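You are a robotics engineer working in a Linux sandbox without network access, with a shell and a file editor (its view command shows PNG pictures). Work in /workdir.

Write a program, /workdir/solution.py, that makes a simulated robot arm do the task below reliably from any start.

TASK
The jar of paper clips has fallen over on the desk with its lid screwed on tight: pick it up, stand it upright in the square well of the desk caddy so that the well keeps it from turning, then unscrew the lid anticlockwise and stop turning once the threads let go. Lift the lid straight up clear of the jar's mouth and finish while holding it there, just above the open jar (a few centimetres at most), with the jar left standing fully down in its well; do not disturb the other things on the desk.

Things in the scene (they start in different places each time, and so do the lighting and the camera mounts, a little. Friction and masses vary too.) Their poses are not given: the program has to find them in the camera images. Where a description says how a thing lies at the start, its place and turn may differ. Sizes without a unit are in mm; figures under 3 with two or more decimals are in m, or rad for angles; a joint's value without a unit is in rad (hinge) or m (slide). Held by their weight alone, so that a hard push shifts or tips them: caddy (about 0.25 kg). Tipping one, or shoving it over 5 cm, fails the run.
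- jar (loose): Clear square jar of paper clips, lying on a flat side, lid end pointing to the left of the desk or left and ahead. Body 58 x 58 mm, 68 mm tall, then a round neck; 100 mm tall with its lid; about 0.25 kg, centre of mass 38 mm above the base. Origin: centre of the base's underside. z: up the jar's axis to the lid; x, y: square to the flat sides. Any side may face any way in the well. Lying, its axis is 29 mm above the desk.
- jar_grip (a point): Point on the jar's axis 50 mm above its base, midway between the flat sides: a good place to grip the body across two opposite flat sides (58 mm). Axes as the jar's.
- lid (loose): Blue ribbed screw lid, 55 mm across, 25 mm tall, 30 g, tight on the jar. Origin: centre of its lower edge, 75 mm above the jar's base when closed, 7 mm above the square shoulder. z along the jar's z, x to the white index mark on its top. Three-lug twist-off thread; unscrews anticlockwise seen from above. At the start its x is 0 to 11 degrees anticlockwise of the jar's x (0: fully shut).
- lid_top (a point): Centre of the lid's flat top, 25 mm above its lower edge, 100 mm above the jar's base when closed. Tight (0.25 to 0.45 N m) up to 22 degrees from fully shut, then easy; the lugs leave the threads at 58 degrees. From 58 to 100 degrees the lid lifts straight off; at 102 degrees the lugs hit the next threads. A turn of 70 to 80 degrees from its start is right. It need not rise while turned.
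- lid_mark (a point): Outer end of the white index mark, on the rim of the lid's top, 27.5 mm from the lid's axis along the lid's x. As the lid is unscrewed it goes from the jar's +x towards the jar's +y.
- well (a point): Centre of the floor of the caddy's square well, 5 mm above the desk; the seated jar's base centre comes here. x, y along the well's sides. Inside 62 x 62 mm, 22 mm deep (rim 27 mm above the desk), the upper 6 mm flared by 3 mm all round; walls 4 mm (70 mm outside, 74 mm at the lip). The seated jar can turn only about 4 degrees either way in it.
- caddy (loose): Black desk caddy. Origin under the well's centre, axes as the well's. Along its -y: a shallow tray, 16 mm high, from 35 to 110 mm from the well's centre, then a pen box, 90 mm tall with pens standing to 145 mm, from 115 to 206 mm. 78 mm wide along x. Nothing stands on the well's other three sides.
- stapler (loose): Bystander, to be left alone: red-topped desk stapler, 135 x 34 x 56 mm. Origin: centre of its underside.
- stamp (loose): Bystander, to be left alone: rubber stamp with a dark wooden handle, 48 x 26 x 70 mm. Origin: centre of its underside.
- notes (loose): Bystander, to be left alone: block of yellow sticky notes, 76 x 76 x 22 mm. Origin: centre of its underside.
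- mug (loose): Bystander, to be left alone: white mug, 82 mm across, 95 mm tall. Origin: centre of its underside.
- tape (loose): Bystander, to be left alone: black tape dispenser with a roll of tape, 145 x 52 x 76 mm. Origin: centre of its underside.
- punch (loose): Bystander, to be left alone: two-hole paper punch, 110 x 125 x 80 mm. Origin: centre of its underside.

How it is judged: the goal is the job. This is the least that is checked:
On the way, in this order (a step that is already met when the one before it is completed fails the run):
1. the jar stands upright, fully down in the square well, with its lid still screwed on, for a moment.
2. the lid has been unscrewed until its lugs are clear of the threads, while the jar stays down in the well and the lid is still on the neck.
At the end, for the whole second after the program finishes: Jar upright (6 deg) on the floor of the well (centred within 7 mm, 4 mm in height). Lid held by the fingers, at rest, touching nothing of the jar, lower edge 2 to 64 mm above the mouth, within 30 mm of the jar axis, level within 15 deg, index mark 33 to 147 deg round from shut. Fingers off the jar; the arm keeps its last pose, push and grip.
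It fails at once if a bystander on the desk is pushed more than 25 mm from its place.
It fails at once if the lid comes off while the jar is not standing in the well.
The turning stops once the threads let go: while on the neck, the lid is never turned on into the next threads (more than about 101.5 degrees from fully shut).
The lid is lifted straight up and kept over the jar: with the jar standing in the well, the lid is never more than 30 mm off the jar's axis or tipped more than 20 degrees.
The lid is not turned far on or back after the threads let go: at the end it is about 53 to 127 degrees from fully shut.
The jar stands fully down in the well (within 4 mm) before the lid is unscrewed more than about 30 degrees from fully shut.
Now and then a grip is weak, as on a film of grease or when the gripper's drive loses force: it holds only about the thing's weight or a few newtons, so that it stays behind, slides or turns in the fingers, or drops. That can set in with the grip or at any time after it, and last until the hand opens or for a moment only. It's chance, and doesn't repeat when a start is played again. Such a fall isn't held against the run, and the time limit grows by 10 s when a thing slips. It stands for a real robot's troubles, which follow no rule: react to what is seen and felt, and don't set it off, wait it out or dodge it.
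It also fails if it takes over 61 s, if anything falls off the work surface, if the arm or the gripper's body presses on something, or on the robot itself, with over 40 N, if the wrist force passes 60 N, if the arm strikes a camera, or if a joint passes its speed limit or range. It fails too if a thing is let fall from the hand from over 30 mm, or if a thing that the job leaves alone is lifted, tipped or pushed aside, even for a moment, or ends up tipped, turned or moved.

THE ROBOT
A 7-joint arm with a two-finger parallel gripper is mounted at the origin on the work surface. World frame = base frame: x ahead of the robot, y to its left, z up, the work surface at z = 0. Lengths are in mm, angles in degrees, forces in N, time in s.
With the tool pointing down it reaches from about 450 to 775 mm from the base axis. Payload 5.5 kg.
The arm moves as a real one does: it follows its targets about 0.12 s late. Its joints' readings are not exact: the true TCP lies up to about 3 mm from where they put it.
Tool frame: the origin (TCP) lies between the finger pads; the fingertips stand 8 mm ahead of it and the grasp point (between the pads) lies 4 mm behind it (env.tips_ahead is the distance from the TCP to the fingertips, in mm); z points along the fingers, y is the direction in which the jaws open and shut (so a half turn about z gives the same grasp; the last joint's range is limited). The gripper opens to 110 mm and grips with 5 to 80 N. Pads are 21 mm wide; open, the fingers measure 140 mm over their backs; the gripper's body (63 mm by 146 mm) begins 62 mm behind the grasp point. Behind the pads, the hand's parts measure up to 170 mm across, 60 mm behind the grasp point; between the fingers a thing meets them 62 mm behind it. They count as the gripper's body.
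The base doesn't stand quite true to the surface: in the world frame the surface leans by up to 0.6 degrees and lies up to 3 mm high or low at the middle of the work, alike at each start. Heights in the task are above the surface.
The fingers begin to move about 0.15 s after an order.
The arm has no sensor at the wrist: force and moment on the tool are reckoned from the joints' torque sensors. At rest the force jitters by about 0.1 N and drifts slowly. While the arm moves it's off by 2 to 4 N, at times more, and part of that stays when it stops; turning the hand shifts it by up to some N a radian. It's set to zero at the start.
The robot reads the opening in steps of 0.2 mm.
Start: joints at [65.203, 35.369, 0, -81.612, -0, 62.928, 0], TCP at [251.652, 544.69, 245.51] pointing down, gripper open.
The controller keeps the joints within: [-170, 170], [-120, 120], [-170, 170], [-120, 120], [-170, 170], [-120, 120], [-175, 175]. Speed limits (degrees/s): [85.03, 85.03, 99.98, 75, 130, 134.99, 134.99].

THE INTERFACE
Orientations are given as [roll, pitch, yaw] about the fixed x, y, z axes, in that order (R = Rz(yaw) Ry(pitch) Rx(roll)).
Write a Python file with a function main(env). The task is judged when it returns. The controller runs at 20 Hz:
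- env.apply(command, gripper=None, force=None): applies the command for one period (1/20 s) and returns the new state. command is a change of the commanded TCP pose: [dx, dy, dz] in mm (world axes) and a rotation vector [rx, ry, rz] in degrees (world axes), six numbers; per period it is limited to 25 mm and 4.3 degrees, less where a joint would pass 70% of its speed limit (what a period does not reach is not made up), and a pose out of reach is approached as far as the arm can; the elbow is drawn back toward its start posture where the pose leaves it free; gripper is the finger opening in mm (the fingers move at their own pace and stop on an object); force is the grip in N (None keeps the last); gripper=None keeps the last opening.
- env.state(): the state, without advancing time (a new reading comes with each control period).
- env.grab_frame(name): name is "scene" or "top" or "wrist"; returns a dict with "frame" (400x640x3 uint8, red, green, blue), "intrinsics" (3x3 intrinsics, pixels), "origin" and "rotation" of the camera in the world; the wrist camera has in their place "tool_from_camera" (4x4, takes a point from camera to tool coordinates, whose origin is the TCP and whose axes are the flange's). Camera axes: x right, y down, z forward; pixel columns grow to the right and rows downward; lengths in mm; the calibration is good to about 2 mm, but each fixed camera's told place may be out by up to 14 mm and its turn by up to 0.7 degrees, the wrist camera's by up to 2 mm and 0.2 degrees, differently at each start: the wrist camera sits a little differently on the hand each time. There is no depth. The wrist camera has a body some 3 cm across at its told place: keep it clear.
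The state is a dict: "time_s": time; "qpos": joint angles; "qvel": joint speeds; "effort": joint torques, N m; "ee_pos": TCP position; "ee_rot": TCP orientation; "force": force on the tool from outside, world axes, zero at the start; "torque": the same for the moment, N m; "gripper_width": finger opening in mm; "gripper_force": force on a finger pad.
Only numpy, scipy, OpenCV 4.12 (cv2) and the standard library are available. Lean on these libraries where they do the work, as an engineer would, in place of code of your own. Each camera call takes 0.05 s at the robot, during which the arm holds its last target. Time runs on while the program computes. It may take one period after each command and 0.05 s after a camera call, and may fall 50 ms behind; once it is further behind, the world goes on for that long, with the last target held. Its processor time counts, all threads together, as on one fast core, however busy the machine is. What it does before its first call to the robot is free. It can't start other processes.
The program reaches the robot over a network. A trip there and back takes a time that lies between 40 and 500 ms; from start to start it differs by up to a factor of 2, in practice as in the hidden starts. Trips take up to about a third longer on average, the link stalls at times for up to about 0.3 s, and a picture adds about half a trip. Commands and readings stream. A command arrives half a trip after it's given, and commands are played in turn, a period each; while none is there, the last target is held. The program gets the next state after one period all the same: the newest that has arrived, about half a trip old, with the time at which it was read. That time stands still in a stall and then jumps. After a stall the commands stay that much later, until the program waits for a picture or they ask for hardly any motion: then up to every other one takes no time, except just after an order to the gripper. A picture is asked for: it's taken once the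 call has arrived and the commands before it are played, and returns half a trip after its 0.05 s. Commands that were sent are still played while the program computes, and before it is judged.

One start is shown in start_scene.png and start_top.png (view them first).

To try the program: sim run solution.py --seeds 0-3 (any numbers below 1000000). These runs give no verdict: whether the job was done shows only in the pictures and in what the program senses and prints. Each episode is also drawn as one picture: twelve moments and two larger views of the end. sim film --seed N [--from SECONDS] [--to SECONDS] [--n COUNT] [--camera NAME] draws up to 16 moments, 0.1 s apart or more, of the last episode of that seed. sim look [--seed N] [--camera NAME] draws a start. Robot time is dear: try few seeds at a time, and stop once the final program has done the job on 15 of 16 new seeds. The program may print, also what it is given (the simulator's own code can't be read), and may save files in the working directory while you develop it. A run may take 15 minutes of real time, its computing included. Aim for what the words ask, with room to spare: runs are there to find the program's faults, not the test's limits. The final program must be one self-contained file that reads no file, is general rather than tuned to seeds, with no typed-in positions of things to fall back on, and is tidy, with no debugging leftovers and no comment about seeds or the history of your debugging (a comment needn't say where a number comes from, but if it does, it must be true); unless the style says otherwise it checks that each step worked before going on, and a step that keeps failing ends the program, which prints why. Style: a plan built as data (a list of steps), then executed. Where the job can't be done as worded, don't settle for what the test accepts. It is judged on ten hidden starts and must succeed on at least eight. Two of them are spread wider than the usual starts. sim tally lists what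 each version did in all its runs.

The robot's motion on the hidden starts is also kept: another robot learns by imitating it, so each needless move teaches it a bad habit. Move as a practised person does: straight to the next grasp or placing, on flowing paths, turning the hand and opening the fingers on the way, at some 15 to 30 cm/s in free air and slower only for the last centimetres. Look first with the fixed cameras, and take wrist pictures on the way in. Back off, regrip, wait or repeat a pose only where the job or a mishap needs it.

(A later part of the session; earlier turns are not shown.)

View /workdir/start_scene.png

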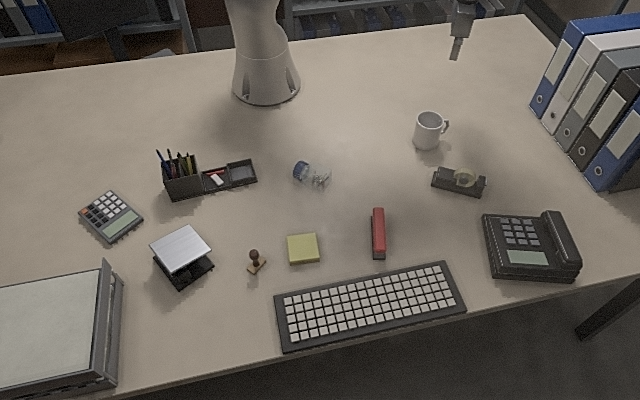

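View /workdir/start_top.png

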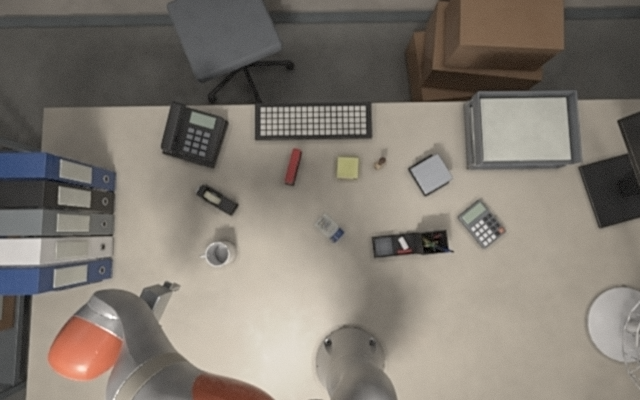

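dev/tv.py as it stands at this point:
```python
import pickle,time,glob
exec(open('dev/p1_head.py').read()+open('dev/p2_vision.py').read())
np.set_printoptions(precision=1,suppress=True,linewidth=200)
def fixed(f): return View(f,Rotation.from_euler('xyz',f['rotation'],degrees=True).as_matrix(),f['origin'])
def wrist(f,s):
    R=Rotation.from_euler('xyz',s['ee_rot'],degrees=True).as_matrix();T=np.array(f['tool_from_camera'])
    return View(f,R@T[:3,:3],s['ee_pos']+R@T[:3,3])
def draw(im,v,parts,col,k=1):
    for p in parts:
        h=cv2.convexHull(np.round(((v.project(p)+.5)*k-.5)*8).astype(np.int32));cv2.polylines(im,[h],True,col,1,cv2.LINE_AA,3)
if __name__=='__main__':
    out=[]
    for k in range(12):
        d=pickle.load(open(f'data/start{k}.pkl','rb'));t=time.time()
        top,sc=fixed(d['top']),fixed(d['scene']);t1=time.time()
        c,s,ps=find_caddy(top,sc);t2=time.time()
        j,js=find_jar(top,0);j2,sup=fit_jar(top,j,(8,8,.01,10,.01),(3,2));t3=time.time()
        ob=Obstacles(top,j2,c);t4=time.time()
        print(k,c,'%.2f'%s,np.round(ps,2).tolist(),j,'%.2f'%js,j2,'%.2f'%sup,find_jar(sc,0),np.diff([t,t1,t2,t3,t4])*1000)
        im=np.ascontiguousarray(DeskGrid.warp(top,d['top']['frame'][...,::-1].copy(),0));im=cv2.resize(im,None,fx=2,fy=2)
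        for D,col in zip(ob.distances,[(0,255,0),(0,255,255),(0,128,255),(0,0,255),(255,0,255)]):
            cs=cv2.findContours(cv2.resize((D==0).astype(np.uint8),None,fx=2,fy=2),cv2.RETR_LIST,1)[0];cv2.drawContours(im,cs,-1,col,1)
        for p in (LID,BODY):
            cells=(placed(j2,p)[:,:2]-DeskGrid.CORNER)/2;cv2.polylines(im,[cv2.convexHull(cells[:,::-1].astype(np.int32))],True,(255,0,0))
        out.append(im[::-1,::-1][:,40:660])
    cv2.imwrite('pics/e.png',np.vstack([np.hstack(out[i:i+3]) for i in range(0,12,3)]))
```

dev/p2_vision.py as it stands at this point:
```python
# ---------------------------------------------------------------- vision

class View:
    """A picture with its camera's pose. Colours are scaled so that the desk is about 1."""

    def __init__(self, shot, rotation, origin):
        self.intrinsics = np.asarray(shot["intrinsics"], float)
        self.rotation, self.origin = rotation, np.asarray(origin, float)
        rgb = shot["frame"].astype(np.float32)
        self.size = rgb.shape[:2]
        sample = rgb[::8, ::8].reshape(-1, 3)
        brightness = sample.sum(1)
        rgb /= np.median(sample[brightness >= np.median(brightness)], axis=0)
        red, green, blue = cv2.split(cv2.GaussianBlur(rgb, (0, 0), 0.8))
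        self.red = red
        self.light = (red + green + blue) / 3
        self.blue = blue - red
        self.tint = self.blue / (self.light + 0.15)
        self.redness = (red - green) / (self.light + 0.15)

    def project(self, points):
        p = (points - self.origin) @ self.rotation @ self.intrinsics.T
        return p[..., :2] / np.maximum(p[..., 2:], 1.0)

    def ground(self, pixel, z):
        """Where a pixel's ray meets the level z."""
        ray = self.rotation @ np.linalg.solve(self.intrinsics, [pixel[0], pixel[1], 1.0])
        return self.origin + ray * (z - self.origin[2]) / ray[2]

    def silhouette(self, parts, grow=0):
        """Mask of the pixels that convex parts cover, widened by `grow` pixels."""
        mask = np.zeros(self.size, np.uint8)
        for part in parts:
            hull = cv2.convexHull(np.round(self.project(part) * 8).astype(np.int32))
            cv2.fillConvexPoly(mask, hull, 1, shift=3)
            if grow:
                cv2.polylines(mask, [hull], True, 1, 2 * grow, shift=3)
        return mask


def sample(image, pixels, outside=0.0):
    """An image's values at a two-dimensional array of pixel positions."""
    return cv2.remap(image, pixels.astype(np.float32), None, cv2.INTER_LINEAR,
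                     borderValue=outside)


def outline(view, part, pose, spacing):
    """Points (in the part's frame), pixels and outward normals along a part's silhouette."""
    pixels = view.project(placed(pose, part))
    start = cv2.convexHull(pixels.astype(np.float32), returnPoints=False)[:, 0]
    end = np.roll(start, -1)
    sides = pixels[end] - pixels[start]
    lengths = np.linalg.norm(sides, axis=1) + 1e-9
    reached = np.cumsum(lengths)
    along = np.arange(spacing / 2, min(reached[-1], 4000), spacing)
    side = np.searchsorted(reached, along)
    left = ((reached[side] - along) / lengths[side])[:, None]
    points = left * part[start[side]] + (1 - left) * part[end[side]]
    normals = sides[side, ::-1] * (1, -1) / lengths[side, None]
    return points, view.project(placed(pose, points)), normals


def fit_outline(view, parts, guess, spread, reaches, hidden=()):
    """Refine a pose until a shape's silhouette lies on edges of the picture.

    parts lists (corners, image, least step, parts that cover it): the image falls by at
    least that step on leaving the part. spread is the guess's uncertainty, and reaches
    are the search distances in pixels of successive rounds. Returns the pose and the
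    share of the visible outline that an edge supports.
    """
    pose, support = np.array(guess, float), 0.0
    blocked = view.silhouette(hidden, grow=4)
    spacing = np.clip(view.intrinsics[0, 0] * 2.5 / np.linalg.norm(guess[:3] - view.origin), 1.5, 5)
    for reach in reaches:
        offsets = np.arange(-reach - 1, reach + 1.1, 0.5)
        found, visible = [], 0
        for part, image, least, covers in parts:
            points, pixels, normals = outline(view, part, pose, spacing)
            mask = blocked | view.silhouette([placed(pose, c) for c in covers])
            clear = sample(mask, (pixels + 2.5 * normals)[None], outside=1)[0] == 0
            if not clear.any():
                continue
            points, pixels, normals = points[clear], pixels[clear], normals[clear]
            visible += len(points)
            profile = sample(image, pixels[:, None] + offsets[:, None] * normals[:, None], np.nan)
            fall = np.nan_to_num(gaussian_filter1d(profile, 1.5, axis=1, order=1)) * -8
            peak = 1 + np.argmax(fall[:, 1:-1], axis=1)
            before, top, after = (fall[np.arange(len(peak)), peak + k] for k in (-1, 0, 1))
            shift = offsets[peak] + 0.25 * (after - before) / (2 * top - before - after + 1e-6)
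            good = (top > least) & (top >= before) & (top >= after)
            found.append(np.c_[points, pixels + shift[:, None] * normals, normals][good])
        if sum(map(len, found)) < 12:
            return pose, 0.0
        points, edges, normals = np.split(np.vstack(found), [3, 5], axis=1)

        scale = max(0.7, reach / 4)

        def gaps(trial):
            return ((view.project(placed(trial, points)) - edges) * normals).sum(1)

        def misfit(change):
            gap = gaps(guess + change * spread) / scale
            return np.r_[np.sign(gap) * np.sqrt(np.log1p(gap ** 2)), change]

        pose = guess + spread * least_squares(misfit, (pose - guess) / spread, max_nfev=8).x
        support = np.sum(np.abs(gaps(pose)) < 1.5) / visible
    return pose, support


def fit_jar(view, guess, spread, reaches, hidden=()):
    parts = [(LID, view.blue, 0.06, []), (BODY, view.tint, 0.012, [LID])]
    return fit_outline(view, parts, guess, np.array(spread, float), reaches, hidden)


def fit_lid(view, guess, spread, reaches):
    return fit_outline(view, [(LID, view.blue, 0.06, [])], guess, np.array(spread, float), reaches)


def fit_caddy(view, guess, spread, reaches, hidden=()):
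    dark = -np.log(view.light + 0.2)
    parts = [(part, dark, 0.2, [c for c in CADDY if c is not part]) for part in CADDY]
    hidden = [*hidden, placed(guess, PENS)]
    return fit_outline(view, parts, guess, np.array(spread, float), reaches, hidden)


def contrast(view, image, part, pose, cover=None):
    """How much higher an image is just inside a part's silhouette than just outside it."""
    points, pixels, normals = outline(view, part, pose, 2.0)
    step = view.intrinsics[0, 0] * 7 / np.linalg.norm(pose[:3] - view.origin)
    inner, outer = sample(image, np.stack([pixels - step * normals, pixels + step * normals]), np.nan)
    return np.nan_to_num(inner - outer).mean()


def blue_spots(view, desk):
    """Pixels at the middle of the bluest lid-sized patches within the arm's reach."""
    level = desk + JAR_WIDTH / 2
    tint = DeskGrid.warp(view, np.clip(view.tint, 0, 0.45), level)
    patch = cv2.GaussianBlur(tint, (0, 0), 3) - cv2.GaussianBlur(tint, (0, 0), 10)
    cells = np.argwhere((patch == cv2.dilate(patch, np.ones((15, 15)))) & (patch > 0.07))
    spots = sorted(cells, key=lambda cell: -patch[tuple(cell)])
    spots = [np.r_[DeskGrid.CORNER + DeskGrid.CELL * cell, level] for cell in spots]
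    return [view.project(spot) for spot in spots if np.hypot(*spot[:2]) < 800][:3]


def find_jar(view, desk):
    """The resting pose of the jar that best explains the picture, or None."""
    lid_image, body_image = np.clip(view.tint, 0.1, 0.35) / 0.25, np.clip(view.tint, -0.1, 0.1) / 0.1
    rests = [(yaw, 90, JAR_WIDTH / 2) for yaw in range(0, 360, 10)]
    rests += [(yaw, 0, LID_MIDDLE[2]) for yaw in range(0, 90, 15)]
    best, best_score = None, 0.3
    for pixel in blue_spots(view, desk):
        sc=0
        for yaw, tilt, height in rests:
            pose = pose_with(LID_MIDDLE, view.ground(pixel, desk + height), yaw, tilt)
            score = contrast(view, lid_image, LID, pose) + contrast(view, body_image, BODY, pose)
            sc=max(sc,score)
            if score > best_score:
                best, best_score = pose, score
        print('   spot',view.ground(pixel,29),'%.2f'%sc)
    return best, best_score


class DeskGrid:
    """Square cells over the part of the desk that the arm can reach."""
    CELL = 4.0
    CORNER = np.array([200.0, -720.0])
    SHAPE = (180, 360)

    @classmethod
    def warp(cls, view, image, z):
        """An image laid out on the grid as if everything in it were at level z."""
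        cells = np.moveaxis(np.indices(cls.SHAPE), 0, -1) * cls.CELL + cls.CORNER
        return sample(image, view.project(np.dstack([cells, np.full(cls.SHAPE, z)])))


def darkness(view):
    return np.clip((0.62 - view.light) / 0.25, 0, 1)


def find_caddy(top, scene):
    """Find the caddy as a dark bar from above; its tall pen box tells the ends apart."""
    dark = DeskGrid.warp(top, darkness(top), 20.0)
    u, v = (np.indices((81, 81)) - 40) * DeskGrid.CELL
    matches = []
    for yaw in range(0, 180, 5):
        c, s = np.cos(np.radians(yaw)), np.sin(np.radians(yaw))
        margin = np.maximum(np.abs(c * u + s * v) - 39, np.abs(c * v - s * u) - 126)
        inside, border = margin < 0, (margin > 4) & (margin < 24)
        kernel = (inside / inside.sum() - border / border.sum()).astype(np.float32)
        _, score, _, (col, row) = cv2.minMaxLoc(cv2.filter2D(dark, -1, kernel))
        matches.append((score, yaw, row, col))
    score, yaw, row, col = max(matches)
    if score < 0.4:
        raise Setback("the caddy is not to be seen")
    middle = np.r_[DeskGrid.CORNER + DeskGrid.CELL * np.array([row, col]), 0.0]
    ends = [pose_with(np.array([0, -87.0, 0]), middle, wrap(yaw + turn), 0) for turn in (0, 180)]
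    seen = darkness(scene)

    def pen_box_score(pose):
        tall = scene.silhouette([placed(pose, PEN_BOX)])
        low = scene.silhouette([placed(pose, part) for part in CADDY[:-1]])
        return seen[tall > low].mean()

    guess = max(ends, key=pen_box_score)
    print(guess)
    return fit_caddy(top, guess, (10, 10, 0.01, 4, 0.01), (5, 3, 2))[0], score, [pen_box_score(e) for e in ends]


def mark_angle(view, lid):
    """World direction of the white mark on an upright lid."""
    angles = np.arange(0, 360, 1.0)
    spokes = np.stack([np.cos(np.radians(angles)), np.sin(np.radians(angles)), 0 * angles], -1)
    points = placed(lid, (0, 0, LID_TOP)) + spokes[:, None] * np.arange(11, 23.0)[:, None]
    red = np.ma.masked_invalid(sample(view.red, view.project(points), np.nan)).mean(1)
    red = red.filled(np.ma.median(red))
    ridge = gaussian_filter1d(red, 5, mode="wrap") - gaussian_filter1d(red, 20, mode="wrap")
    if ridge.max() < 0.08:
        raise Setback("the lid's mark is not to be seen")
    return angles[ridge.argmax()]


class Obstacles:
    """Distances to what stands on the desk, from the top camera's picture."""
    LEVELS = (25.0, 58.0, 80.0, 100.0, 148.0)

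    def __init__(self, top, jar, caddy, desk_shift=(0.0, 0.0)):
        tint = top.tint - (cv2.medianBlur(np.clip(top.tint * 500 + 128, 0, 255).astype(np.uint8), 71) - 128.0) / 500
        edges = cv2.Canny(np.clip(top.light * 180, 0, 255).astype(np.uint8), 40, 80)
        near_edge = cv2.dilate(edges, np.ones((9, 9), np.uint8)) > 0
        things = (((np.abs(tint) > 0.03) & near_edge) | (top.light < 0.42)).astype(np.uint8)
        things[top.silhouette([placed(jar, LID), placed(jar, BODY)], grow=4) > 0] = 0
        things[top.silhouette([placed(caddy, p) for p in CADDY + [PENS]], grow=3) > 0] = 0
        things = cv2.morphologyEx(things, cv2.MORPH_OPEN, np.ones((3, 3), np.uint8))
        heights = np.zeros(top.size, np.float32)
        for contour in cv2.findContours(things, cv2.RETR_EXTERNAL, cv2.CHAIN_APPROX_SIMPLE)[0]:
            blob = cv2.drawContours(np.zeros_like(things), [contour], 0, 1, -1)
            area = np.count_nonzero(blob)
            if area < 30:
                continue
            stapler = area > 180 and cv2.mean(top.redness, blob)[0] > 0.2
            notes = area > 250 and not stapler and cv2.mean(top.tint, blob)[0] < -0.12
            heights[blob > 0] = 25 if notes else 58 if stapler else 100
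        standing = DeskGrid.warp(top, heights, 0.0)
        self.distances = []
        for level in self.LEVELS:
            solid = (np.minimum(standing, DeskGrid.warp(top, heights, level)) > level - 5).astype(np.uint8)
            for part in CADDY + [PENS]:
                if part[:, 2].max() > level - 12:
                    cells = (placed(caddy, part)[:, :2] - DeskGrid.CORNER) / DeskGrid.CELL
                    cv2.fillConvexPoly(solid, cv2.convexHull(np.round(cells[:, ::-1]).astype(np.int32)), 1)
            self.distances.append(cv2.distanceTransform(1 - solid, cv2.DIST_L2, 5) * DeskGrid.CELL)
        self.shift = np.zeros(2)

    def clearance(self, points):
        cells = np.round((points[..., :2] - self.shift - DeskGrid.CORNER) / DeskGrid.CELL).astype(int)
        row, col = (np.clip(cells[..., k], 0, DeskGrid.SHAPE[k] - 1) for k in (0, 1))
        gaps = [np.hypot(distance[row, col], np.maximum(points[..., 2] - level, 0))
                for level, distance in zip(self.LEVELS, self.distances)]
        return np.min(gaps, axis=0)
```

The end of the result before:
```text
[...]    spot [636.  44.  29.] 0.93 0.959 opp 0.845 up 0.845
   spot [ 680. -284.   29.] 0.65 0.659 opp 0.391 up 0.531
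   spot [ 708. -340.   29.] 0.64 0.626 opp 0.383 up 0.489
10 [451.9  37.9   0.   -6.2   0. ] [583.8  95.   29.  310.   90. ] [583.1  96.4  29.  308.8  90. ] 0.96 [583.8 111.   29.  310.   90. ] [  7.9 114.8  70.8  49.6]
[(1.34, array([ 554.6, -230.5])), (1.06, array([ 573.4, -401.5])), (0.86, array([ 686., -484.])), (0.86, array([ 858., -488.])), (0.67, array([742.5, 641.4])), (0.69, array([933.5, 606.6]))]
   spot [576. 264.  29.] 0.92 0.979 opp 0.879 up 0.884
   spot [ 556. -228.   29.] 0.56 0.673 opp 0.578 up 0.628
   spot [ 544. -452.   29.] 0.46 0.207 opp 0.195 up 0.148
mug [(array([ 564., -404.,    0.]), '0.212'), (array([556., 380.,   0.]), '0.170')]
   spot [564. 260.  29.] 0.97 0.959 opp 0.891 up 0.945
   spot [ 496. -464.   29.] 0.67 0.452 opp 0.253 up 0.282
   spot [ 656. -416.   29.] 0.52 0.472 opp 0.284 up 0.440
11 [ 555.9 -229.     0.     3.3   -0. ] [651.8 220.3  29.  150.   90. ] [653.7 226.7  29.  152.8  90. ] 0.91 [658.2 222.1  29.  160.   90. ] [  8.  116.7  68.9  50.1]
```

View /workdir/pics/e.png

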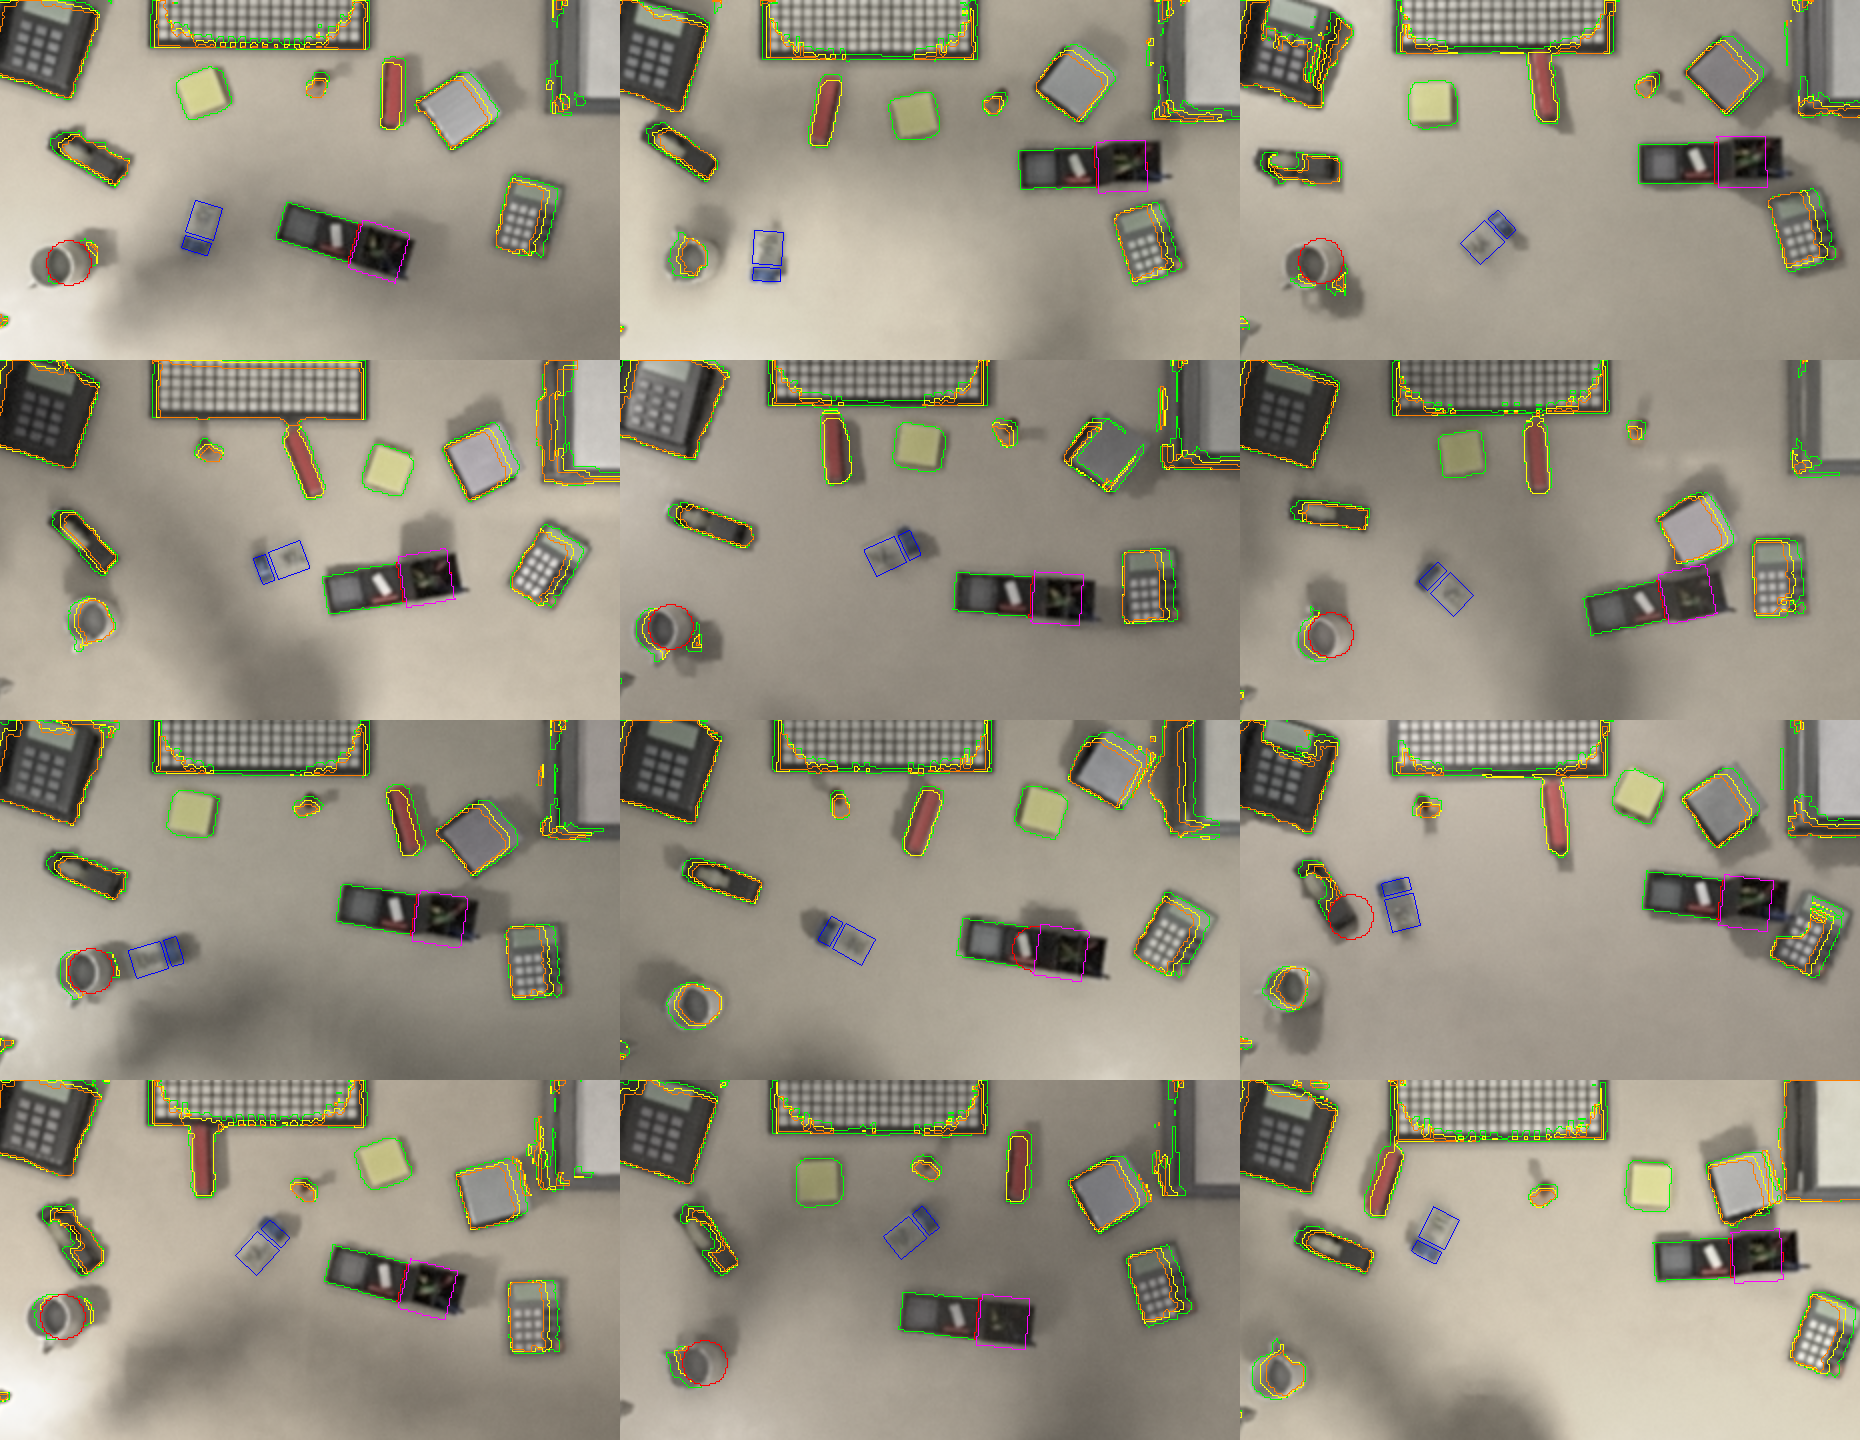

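```bash
cd /workdir; python3 - <<'E'
s=open('dev/p2_vision.py').read()
a=s.index("def find_mug");b=s.index("def mark_angle")
s=s[:a]+'''def find_mug(top):
    """The mug's rim, if seen: a ring that is brighter all round than its grey inside."""
    light = DESK.warp(top, np.log(np.maximum(top.light, 0.4)), MUG_HEIGHT)
    u, v = (np.indices((25, 25)) - 12) * DESK.cell
    radius, sector = np.hypot(u, v), np.floor(np.arctan2(v, u) * 4 / np.pi) % 8
    steps = []
    for k in range(8):
        rim, inside = ((np.abs(radius - r) < 3) & (sector == k) for r in (39, 30))
        steps.append(cv2.filter2D(light, -1, np.float32(rim / rim.sum() - inside / inside.sum())))
    score = np.sort(steps, axis=0)[:3].mean(0)
    score[cv2.blur(light, (15, 15)) < np.log(0.5)] = 0
    print('mug',[(DESK.point(c,0),'%.3f'%score[c]) for c in peaks(score, 0.02, 21)[:2]])
    return [ring(43, MUG_HEIGHT) + DESK.point(cell, 0.0) for cell in peaks(score, 0.05, 21)[:1]]


'''+s[b:]
open('dev/p2_vision.py','w').write(s)
E
python3 dev/tv.py | grep mug
sed -i "/^ *print(/d; /sc=\[\]/d; /sc.append/d; /k=np.argmax(sc/d" dev/p2_vision.py
cat > dev/p3_motion.py <<'E'
# ---------------------------------------------------------------- the arm

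PERIOD = 0.05
SPEED, TURN_RATE = 280.0, 80.0
JOINT_RANGE = np.array([170, 120, 170, 120, 170, 120, 175.0])
JOINT_SPEED = 0.62 * np.array([85, 85, 100, 75, 130, 135, 135.0])
LINKS = (360.0, 0.0, 420.0, 0.0, 400.0, 0.0, 275.5)
JOINT_AXES = np.array([(0, 0, 1), (0, 1, 0), (0, 0, 1), (0, -1, 0), (0, 0, 1), (0, 1, 0), (0, 0, 1.0)])
ELBOW_PULL = np.array([0, 0.5, 0.5, 0.5, 0.5, 0.5, 0])  # per second, towards the start posture
TOOL_IN_HAND = np.diag([-1.0, 1.0, -1.0])


def kinematics(joints):
    """TCP positions, tool rotations and Jacobians (m, rad) for rows of joint angles."""
    turns = Rotation.from_rotvec((joints[..., None] * JOINT_AXES).reshape(-1, 3), degrees=True)
    turns = turns.as_matrix().reshape(-1, 7, 3, 3)
    position, rotation, axes, pivots = np.zeros((len(joints), 3)), np.eye(3), [], []
    for k, length in enumerate(LINKS):
        rotation = rotation @ turns[:, k]
        axes.append(rotation @ JOINT_AXES[k])
        pivots.append(position)
        position = position + length * rotation[..., 2]
    axes, levers = np.stack(axes, 2), (position[..., None] - np.stack(pivots, 2)) / 1000
    return position, rotation, np.concatenate([np.cross(axes, levers, axis=1), axes], 1)


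def predict(paths, joints, posture):
    """Joint angles along hand paths as the controller would pick them, and each stretch's least time."""
    change = np.diff(paths, axis=1)
    times = np.maximum(np.linalg.norm(change[..., :3], axis=-1) / SPEED,
                       np.linalg.norm(change[..., 3:], axis=-1) / TURN_RATE)
    tools = frame(paths) @ TOOL_IN_HAND
    track = [np.tile(joints, (len(paths), 1))]
    for k in range(1, paths.shape[1]):
        position, rotation, jacobian = kinematics(track[-1])
        turn = Rotation.from_matrix(tools[:, k] @ rotation.transpose(0, 2, 1)).as_rotvec()
        pull = np.radians(posture - track[-1]) * ELBOW_PULL * times[:, k - 1, None]
        error = np.c_[(paths[:, k, :3] - position) / 1000, turn][..., None] - jacobian @ pull[..., None]
        across = jacobian.transpose(0, 2, 1)
        step = across @ np.linalg.solve(jacobian @ across + 1e-4 * np.eye(6), error)
        track.append(track[-1] + np.degrees(pull + step[..., 0]))
    track = np.stack(track, 1)
    return track, np.maximum(times, (np.abs(np.diff(track, axis=1)) / JOINT_SPEED).max(-1))


def sweep(start, end, via=(), turning=(0.0, 1.0), count=20):
    """A Bezier path of poses that turns the hand evenly during the given part of it."""
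    u = np.linspace(0, 1, count)[:, None]
    points = [np.asarray(p, float)[:3] for p in (start, *via, end)]
    while len(points) > 1:
        points = [a + u * (b - a) for a, b in zip(points, points[1:])]
    turned = np.clip((u - turning[0]) / (turning[1] - turning[0]), 0, 1)
    return np.hstack([points[0], start[3:] + turned * (end[3:] - start[3:])])


class Arm:
    """Streams poses to the robot and keeps track of the one last commanded."""

    def __init__(self, env):
        self.env, self.state = env, env.state()
        self.posture = np.array(self.state["qpos"])
        self.pose = np.zeros(5)
        self.adopt_reading()

    def tool_rotation(self):
        return Rotation.from_euler("xyz", self.state["ee_rot"], degrees=True).as_matrix()

    def reading(self):
        """The hand's pose as last read."""
        hand = self.tool_rotation() @ TOOL_IN_HAND
        yaw = np.degrees(np.arctan2(-hand[0, 1], hand[1, 1]))
        tilt = np.degrees(np.arctan2(-hand[2, 0], hand[2, 2]))
        return np.r_[self.state["ee_pos"], self.pose[3] + wrap(yaw - self.pose[3]), tilt]

    def adopt_reading(self):
        """At rest in free air the arm is where it was sent, so this forgets any motion it dropped."""
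        self.pose, self.rotation = self.reading(), self.tool_rotation()

    def send(self, pose, opening=None, force=None):
        rotation = frame(pose) @ TOOL_IN_HAND
        turn = Rotation.from_matrix(rotation @ self.rotation.T).as_rotvec(degrees=True)
        self.state = self.env.apply(np.r_[pose[:3] - self.pose[:3], turn], gripper=opening, force=force)
        self.pose, self.rotation = np.array(pose), rotation

    def timed(self, path, speed=SPEED, blend=7):
        """One pose for each period along a path, with starts, stops and corners smoothed."""
        times = predict(path[None], self.state["qpos"], self.posture)[1][0]
        times = np.maximum(times, np.linalg.norm(np.diff(path[:, :3], axis=0), axis=1) / speed)
        clock = np.r_[0, np.cumsum(times + 1e-6)]
        ticks = np.arange(-(blend // 2) + 1, np.ceil(clock[-1] / PERIOD) + blend // 2 + 1) * PERIOD
        poses = np.stack([np.interp(ticks, clock, column) for column in path.T], 1)
        return uniform_filter1d(poses, blend, axis=0, mode="nearest")

    def follow(self, path, speed=SPEED, opening=None, until=lambda state: False):
        """Move along a path. Returns whether `until` cut it short."""
        for pose in self.timed(path, speed):
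            self.send(pose, opening)
            opening = None
            if until(self.state):
                return True
        return False

    def settle(self):
        """Wait until the readings show the arm at rest."""
        for k in range(20):
            self.send(self.pose)
            if k > 0 and np.abs(self.state["qvel"][1::2]).max() < 1.0 and self.at_target(3.0):
                break

    def at_target(self, tolerance):
        return np.abs(self.reading() - self.pose).max() < tolerance

    def close(self, force):
        """Close the fingers until they stop; returns the opening."""
        self.send(self.pose, 0.0, force)
        widths = [self.state["gripper_width"]]
        for _ in range(50):
            self.send(self.pose)
            widths.append(self.state["gripper_width"])
            if len(widths) > 3 and widths[-1] < widths[0] - 2 and np.ptp(widths[-3:]) < 0.3:
                break
        return widths[-1]

    def release(self, opening):
        """Open the fingers, and return as soon as they have let go."""
        enough = min(self.state["gripper_width"] + 3, opening - 1)
        self.send(self.pose, opening)
        for _ in range(30):
            if self.state["gripper_width"] > enough:
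                return
            self.send(self.pose)
        raise Setback("the fingers do not open")

    def look(self, camera):
        shot = self.env.grab_frame(camera)
        self.state = self.env.state()
        if camera != "wrist":
            return View(shot, Rotation.from_euler("xyz", shot["rotation"], degrees=True).as_matrix(), shot["origin"])
        mount, tool = np.asarray(shot["tool_from_camera"]), self.tool_rotation()
        return View(shot, tool @ mount[:3, :3], self.state["ee_pos"] + tool @ mount[:3, 3])


# ---------------------------------------------------------------- routes

GRASP_POINT = np.array([0.0, 0.0, 4.0])     # in the hand's frame
JAR_GRIP = np.array([0.0, 0.0, 52.0])       # in the jar's frame
LID_GRIP = LID_BOTTOM + 11.0                # height of the TCP above the jar's base
JAR_IN_VIEW = np.array([25.0, 0.0, -85.0])  # where, in the hand's frame, things are looked at
WELL_IN_VIEW = np.array([60.0, 0.0, -160.0])
OPENING = 82.0
HOVER = WELL_RIM - WELL_FLOOR + 8.0         # height above its seat from which the jar goes straight down

# Balls (x, y, z, radius) in the hand's frame: fingers, body, camera, flange and wrist.
HAND = np.vstack([np.c_[box((0,), (-48, 48), (2, 25, 48)), np.full(6, 12)],
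                  np.c_[box((-26, 0, 26), np.linspace(-68, 68, 7), (70, 105, 140)), np.full(63, 6)],
                  [(82, 6, 130, 22), (50, 6, 135, 20), (0, 0, 175, 55), (0, 0, 220, 65), (0, 0, 275, 90)]])
JAR_BALLS = np.c_[box((-19, 19), (-19, 19), (10, 50, 90)), np.full(12, 12)]

# lean: the hand's angle to the jar's axis; pick_yaw and place_yaw: the hand's yaw at either end;
# skew: how far the closing fingers turn the jar; height: how high the carry arches.
Route = namedtuple("Route", "lean pick_yaw skew place_yaw height")


class Grip(namedtuple("Grip", "base lean")):
    """How the jar sits in the hand: its base in the hand's frame, and its tilt less the hand's."""

    @classmethod
    def intended(cls, lean):
        return cls(GRASP_POINT - frame((0, 0, 0, 0, lean)) @ JAR_GRIP, lean)

    @classmethod
    def between(cls, hand, jar):
        return cls((jar[:3] - hand[:3]) @ frame(hand), jar[4] - hand[4])

    def jar(self, hand):
        return np.concatenate([hand[..., :3] + frame(hand) @ self.base, hand[..., 3:] + (0, self.lean)], -1)

    def seated(self, caddy, yaw):
        """The hand's pose with the jar upright on the well's floor."""
        return pose_with(self.base, caddy[:3] + (0, 0, WELL_FLOOR), yaw, -self.lean)


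def at_height(pose, z):
    return np.r_[pose[:2], z]


def grasp_pose(jar, route):
    return pose_with(GRASP_POINT, placed(jar, JAR_GRIP), route.pick_yaw, jar[4] - route.lean)


def lid_pose(jar, yaw):
    return np.r_[placed(jar, (0, 0, LID_GRIP)), yaw, 0.0]


def path_to_jar(start, jar, route):
    """To where the wrist camera sees the whole jar, part of the way down to the grasp."""
    look = pose_with(JAR_IN_VIEW, placed(jar, JAR_MIDDLE), route.pick_yaw, 0.6 * (jar[4] - route.lean))
    via = [(2 * start + look) / 3, (start + 4 * look) / 5]
    return sweep(start, look, [at_height(p, max(p[2], 170)) for p in via])


def path_to_grasp(start, jar, route):
    grasp = grasp_pose(jar, route)
    return sweep(start, grasp, [moved(grasp, z=55)], turning=(0, 0.7), count=14)


def path_to_well(start, caddy, route):
    """Up and over to where the wrist camera sees the well past the jar."""
    look = pose_with(WELL_IN_VIEW, caddy[:3], route.place_yaw, -0.45 * route.lean)
    via = [at_height(start, route.height), at_height((start + 2 * look) / 3, route.height)]
    return sweep(start, look, via, turning=(0.12, 1), count=30)


def path_over_well(start, seat):
    return sweep(start, moved(seat, z=HOVER), [moved(seat, z=HOVER + 45)], turning=(0, 0.8), count=14)


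def candidate_routes(jar, caddy):
    def windings(yaw, spot):
        """The equivalents of a yaw that the last joint might reach at this spot."""
        bearing = np.degrees(np.arctan2(spot[1], spot[0]))
        return [y for y in bearing + wrap(yaw - bearing) + np.array([-360, 0, 360]) if abs(y - bearing) < 215]

    if jar[4] > 45:
        picks = [(yaw + skew, skew) for yaw in windings(jar[3], jar) for skew in (0, -9, 9, -18, 18)]
    else:
        picks = [(yaw, 0) for side in range(0, 360, 90) for yaw in windings(jar[3] + side, jar)]
    places = [yaw for side in (-90, 0, 180) for yaw in windings(caddy[3] + side, caddy)]
    return [Route(lean, pick, skew, place, height)
            for lean, (pick, skew), place, height in product(range(35, 81, 5), picks, places, (130, 210))]


def best_route(arm, routes, jar, caddy, obstacles, approach):
    """The route that best combines speed, room for the joints and distance from other things."""
    paths, jars = [], []
    for route in routes:
        grip = Grip.intended(route.lean)
        seat = grip.seated(caddy, route.place_yaw)
        lid = lid_pose(grip.jar(seat), route.place_yaw)
        legs = [path_to_jar(arm.pose, jar, route) if approach else arm.pose[None]]
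        legs.append(path_to_grasp(legs[-1][-1], jar, route))
        legs.append(path_to_well(legs[-1][-1], caddy, route))
        legs.append(path_over_well(legs[-1][-1], seat))
        jars.append(grip.jar(np.vstack([legs[2][3:], legs[3][:-4]])))
        legs += [sweep(seat, lid, count=6), sweep(lid, moved(lid, yaw=85), count=6)]
        paths.append(np.vstack(legs))
    paths = np.array(paths)
    joints, times = predict(paths, arm.state["qpos"], arm.posture)
    room = (JOINT_RANGE - np.abs(joints)).min((1, 2))
    within = np.flatnonzero(room > 2.5)
    if not len(within):
        raise Setback("no way of standing the jar in the well is within the arm's reach")

    def gaps(poses, balls, desk_from):
        centres = poses[..., None, :3] + balls[:, :3] @ frame(poses).swapaxes(-1, -2)
        gap = obstacles.clearance(centres)
        gap[..., desk_from:] = np.minimum(gap, centres[..., 2])[..., desk_from:]
        return (gap - balls[:, 3]).min(-1)

    crowding = np.hstack([gaps(paths[within], HAND, 6), gaps(np.array(jars)[within], JAR_BALLS, len(JAR_BALLS))])
    crowding = (np.maximum(24 - crowding, 0) / 8) ** 2
    lean, _, skew, _, _ = np.array(routes)[within].T
    cost = (times[within].sum(1) + crowding.max(1) + 0.1 * crowding.sum(1)
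            + (np.maximum(10 - room[within], 0) / 4) ** 2 + ((lean - 50) / 20) ** 2 + np.abs(skew) / 6)
    k=cost.argmin();DEBUG.update(cost=cost[k],T=times[within[k]].sum(),room=room[within[k]],gap=24-8*np.sqrt(crowding[k].max()),n=len(routes),m=len(within))
    return routes[within[cost.argmin()]]
DEBUG={}


E
cat > dev/tp.py <<'E'
from tv import *
exec(open('dev/p3_motion.py').read())
class E:
    def state(s): return dict(qpos=np.array([65.203,35.369,0,-81.612,0,62.928,0]),ee_pos=np.array([251.652,544.69,245.51]),ee_rot=[180,.092,-114.798])
arm=Arm(E())
def tr(j,c,ob):
    t=time.time()
    try: r=best_route(arm,candidate_routes(j,c),j,c,ob,True);return np.array(r),{k:round(float(v),1) for k,v in DEBUG.items()},'%.2f'%(time.time()-t)
    except Setback as e: return 'NONE',
for k in range(12):
    d=pickle.load(open(f'data/start{k}.pkl','rb'));top,sc=fixed(d['top']),fixed(d['scene'])
    c=find_caddy(top,sc);j=fit_jar(top,find_jar(top,0),(8,8,.01,10,.01),(3,2))[0];ob=Obstacles(top,j,c)
    print(k,j,*tr(j,c,ob))
class Free:
    def clearance(s,p): return p[...,0]*0+100
for r in (450,480,520,600,680):
  for rel in (0,90,130,160,170,180,190,200,230):
    j=pose_with(JAR_GRIP,np.array([r*np.cos(.4),r*np.sin(.4),29]),23+rel,90)
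    print(r,rel,*tr(j,np.array([480,-100,0,5,0.]),Free()))
E
python3 dev/tp.py
```

```text
mug [(array([392., 500.,   0.]), '0.398'), (array([200., 716.,   0.]), '0.164')]
mug [(array([396., 476.,   0.]), '0.232'), (array([ 420., -412.,    0.]), '0.081')]
mug [(array([396., 476.,   0.]), '0.347'), (array([568., 452.,   0.]), '0.150')]
mug [(array([396., 436.,   0.]), '0.170'), (array([ 472., -428.,    0.]), '0.094')]
mug [(array([384., 536.,   0.]), '0.366'), (array([364., 444.,   0.]), '0.144')]
mug [(array([368., 452.,   0.]), '0.195'), (array([592., 380.,   0.]), '0.129')]
mug [(array([416., 456.,   0.]), '0.394'), (array([584., 396.,   0.]), '0.146')]
mug [(array([504., 228.,   0.]), '0.147'), (array([572., 360.,   0.]), '0.131')]
mug [(array([388., 512.,   0.]), '0.176'), (array([504., 408.,   0.]), '0.135')]
mug [(array([444., 512.,   0.]), '0.380'), (array([552., 444.,   0.]), '0.154')]
mug [(array([352., 468.,   0.]), '0.215'), (array([556., 412.,   0.]), '0.155')]
mug [(array([332., 536.,   0.]), '0.138'), (array([ 384., -504.,    0.]), '0.103')]
0 [512.4 221.4  29.  162.9  90. ] [  70.   162.9    0.  -107.6  130. ] {'cost': 9.8, 'T': 8.4, 'room': 8.2, 'gap': 20.5, 'n': 400.0, 'm': 65.0} 0.33
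1 [458.3 341.8  29.  176.8  90. ] [ 70.  176.8   0.  -87.9 210. ] {'cost': 12.2, 'T': 8.6, 'room': 7.6, 'gap': 14.0, 'n': 400.0, 'm': 91.0} 0.37
2 [411.5 179.6  29.  312.9  90. ] [ 50.  -47.1   0.  -89.1 130. ] {'cost': 6.2, 'T': 5.9, 'room': 19.6, 'gap': 19.7, 'n': 400.0, 'm': 150.0} 0.42
3 [531.5  30.   29.  110.1  90. ] [  45.   110.1    0.  -170.   130. ] {'cost': 9.6, 'T': 8.5, 'room': 7.3, 'gap': 18.6, 'n': 400.0, 'm': 110.0} 0.35
4 [513.7 140.6  29.  294.5  90. ] [ 50.  -65.5   0.  -94.1 130. ] {'cost': 7.0, 'T': 6.4, 'room': 7.1, 'gap': 21.0, 'n': 400.0, 'm': 170.0} 0.39
5 [427.  191.4  29.   46.   90. ] NONE
6 [430.1 375.4  29.  287.6  90. ] [ 50.  -72.4   0.  -99.2 130. ] {'cost': 6.3, 'T': 6.0, 'room': 17.8, 'gap': 19.7, 'n': 400.0, 'm': 123.0} 0.39
7 [454.6 142.7  29.   60.3  90. ] [ 60.   60.3   0.  -99.1 210. ] {'cost': 51.1, 'T': 7.2, 'room': 11.8, 'gap': -12.0, 'n': 400.0, 'm': 160.0} 0.40
8 [501.7 306.   29.   13.9  90. ] [ 55.   13.9   0.  -97.4 130. ] {'cost': 7.1, 'T': 6.8, 'room': 16.8, 'gap': 20.8, 'n': 400.0, 'm': 68.0} 0.30
9 [548.3 148.4  29.  317.5  90. ] [  70.   -42.5    0.  -105.   130. ] {'cost': 8.2, 'T': 6.4, 'room': 22.3, 'gap': 17.6, 'n': 400.0, 'm': 98.0} 0.34
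10 [583.1  96.4  29.  308.8  90. ] [ 60.  -51.2   0.  -96.2 130. ] {'cost': 8.1, 'T': 6.8, 'room': 6.5, 'gap': 20.7, 'n': 400.0, 'm': 98.0} 0.37
11 [653.7 226.7  29.  152.8  90. ] [ 50.  152.8   0.  -86.7 130. ] {'cost': 8.3, 'T': 8.1, 'room': 18.3, 'gap': 21.0, 'n': 400.0, 'm': 150.0} 0.41
450 0 [ 40.  23.   0. -85. 210.] {'cost': 37.6, 'T': 6.4, 'room': 8.0, 'gap': 10.0, 'n': 400.0, 'm': 153.0} 0.28
450 90 [ 35. 113.   0. -85. 210.] {'cost': 38.8, 'T': 7.2, 'room': 7.4, 'gap': 10.0, 'n': 400.0, 'm': 111.0} 0.27
450 130 NONE
450 160 NONE
450 170 NONE
450 180 NONE
450 190 NONE
450 200 NONE
450 230 [ 80. -98.   9. -85. 130.] {'cost': 44.4, 'T': 7.0, 'room': 3.1, 'gap': 10.0, 'n': 400.0, 'm': 7.0} 0.24
480 0 [ 45.  23.   0. -85. 210.] {'cost': 37.5, 'T': 6.6, 'room': 8.2, 'gap': 10.0, 'n': 400.0, 'm': 165.0} 0.29
480 90 [ 35. 113.   0. -85. 210.] {'cost': 38.6, 'T': 7.2, 'room': 8.0, 'gap': 10.0, 'n': 400.0, 'm': 121.0} 0.27
480 130 [ 45. 135. -18. -85. 210.] {'cost': 42.5, 'T': 7.8, 'room': 5.9, 'gap': 10.0, 'n': 400.0, 'm': 26.0} 0.25
480 160 [  80. -177.    0.  -85.  130.] {'cost': 43.5, 'T': 8.4, 'room': 4.0, 'gap': 10.0, 'n': 800.0, 'm': 6.0} 0.49
480 170 [  80. -167.    0.  -85.  130.] {'cost': 43.4, 'T': 8.1, 'room': 3.9, 'gap': 10.0, 'n': 800.0, 'm': 8.0} 0.48
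480 180 [  80. -157.    0.  -85.  130.] {'cost': 43.2, 'T': 7.9, 'room': 3.8, 'gap': 10.0, 'n': 800.0, 'm': 10.0} 0.46
480 190 [  80. -147.    0.  -85.  130.] {'cost': 42.9, 'T': 7.7, 'room': 3.9, 'gap': 10.0, 'n': 800.0, 'm': 10.0} 0.46
480 200 [  80. -137.    0.  -85.  130.] {'cost': 42.4, 'T': 7.5, 'room': 4.3, 'gap': 10.0, 'n': 800.0, 'm': 12.0} 0.46
480 230 [  80. -107.    0.  -85.  130.] {'cost': 40.5, 'T': 7.0, 'room': 6.8, 'gap': 10.0, 'n': 400.0, 'm': 55.0} 0.25
520 0 [ 45.  23.   0. -85. 210.] {'cost': 37.4, 'T': 6.7, 'room': 9.0, 'gap': 10.0, 'n': 400.0, 'm': 170.0} 0.29
520 90 [ 40. 113.   0. -85. 210.] {'cost': 38.5, 'T': 7.3, 'room': 7.9, 'gap': 10.0, 'n': 400.0, 'm': 134.0} 0.28
520 130 [ 40. 144.  -9. -85. 210.] {'cost': 40.7, 'T': 7.9, 'room': 7.4, 'gap': 10.0, 'n': 400.0, 'm': 74.0} 0.26
520 160 [  70. -177.    0.  -85.  130.] {'cost': 42.1, 'T': 8.2, 'room': 3.9, 'gap': 10.0, 'n': 800.0, 'm': 16.0} 0.49
520 170 [  75. -167.    0.  -85.  130.] {'cost': 40.9, 'T': 8.1, 'room': 6.7, 'gap': 10.0, 'n': 800.0, 'm': 24.0} 0.50
520 180 [  75. -157.    0.  -85.  130.] {'cost': 40.8, 'T': 7.9, 'room': 6.5, 'gap': 10.0, 'n': 800.0, 'm': 30.0} 0.49
520 190 [  75. -147.    0.  -85.  130.] {'cost': 40.5, 'T': 7.7, 'room': 6.7, 'gap': 10.0, 'n': 800.0, 'm': 31.0} 0.49
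520 200 [  75. -137.    0.  -85.  130.] {'cost': 40.1, 'T': 7.5, 'room': 7.3, 'gap': 10.0, 'n': 800.0, 'm': 36.0} 0.49
520 230 [  65. -107.    0.  -85.  130.] {'cost': 38.5, 'T': 7.0, 'room': 7.7, 'gap': 10.0, 'n': 400.0, 'm': 118.0} 0.28
600 0 [ 50.  23.   0. -85. 130.] {'cost': 37.9, 'T': 7.2, 'room': 9.7, 'gap': 10.0, 'n': 400.0, 'm': 130.0} 0.28
600 90 [ 40. 113.   0. -85. 130.] {'cost': 38.3, 'T': 7.3, 'room': 8.8, 'gap': 10.0, 'n': 400.0, 'm': 164.0} 0.28
600 130 [ 40. 153.   0. -85. 130.] {'cost': 39.1, 'T': 8.1, 'room': 8.2, 'gap': 10.0, 'n': 400.0, 'm': 142.0} 0.29
600 160 [  50. -177.    0. -175.  130.] {'cost': 40.2, 'T': 8.0, 'room': 5.0, 'gap': 10.0, 'n': 800.0, 'm': 158.0} 0.52
600 170 [  60. -167.    0.  -85.  130.] {'cost': 38.9, 'T': 8.0, 'room': 9.3, 'gap': 10.0, 'n': 800.0, 'm': 162.0} 0.53
600 180 [  60. -157.    0.  -85.  130.] {'cost': 39.0, 'T': 8.1, 'room': 9.2, 'gap': 10.0, 'n': 800.0, 'm': 165.0} 0.54
600 190 [  65. -147.    0.  -85.  130.] {'cost': 39.0, 'T': 7.8, 'room': 9.2, 'gap': 10.0, 'n': 800.0, 'm': 162.0} 0.53
600 200 [  65. -137.    0.  -85.  130.] {'cost': 38.8, 'T': 7.5, 'room': 9.2, 'gap': 10.0, 'n': 800.0, 'm': 159.0} 0.53
600 230 [  50. -107.    0.  -85.  130.] {'cost': 37.4, 'T': 6.8, 'room': 9.7, 'gap': 10.0, 'n': 400.0, 'm': 170.0} 0.29
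680 0 [ 65.  23.   0. -85. 130.] {'cost': 39.1, 'T': 7.9, 'room': 9.2, 'gap': 10.0, 'n': 400.0, 'm': 70.0} 0.27
680 90 [ 45. 113.   0. -85. 130.] {'cost': 38.3, 'T': 7.5, 'room': 9.4, 'gap': 10.0, 'n': 400.0, 'm': 166.0} 0.32
680 130 [ 45. 153.   0. -85. 130.] {'cost': 38.9, 'T': 8.2, 'room': 8.7, 'gap': 10.0, 'n': 400.0, 'm': 166.0} 0.33
680 160 [ 45. 183.   0. -85. 130.] {'cost': 39.9, 'T': 9.0, 'room': 8.2, 'gap': 10.0, 'n': 800.0, 'm': 222.0} 0.58
680 170 [  50. -167.    0.  -85.  130.] {'cost': 38.6, 'T': 7.9, 'room': 9.7, 'gap': 10.0, 'n': 800.0, 'm': 255.0} 0.54
680 180 [  55. -157.    0.  -85.  130.] {'cost': 38.6, 'T': 7.9, 'room': 9.6, 'gap': 10.0, 'n': 800.0, 'm': 262.0} 0.54
680 190 [  60. -147.    0.  -85.  130.] {'cost': 38.6, 'T': 7.7, 'room': 9.3, 'gap': 10.0, 'n': 800.0, 'm': 244.0} 0.53
680 200 [  60. -137.    0.  -85.  130.] {'cost': 38.4, 'T': 7.5, 'room': 9.4, 'gap': 10.0, 'n': 800.0, 'm': 213.0} 0.53
680 230 [  45. -107.    0.  -85.  130.] {'cost': 37.4, 'T': 6.7, 'room': 9.8, 'gap': 10.0, 'n': 400.0, 'm': 170.0} 0.28
```

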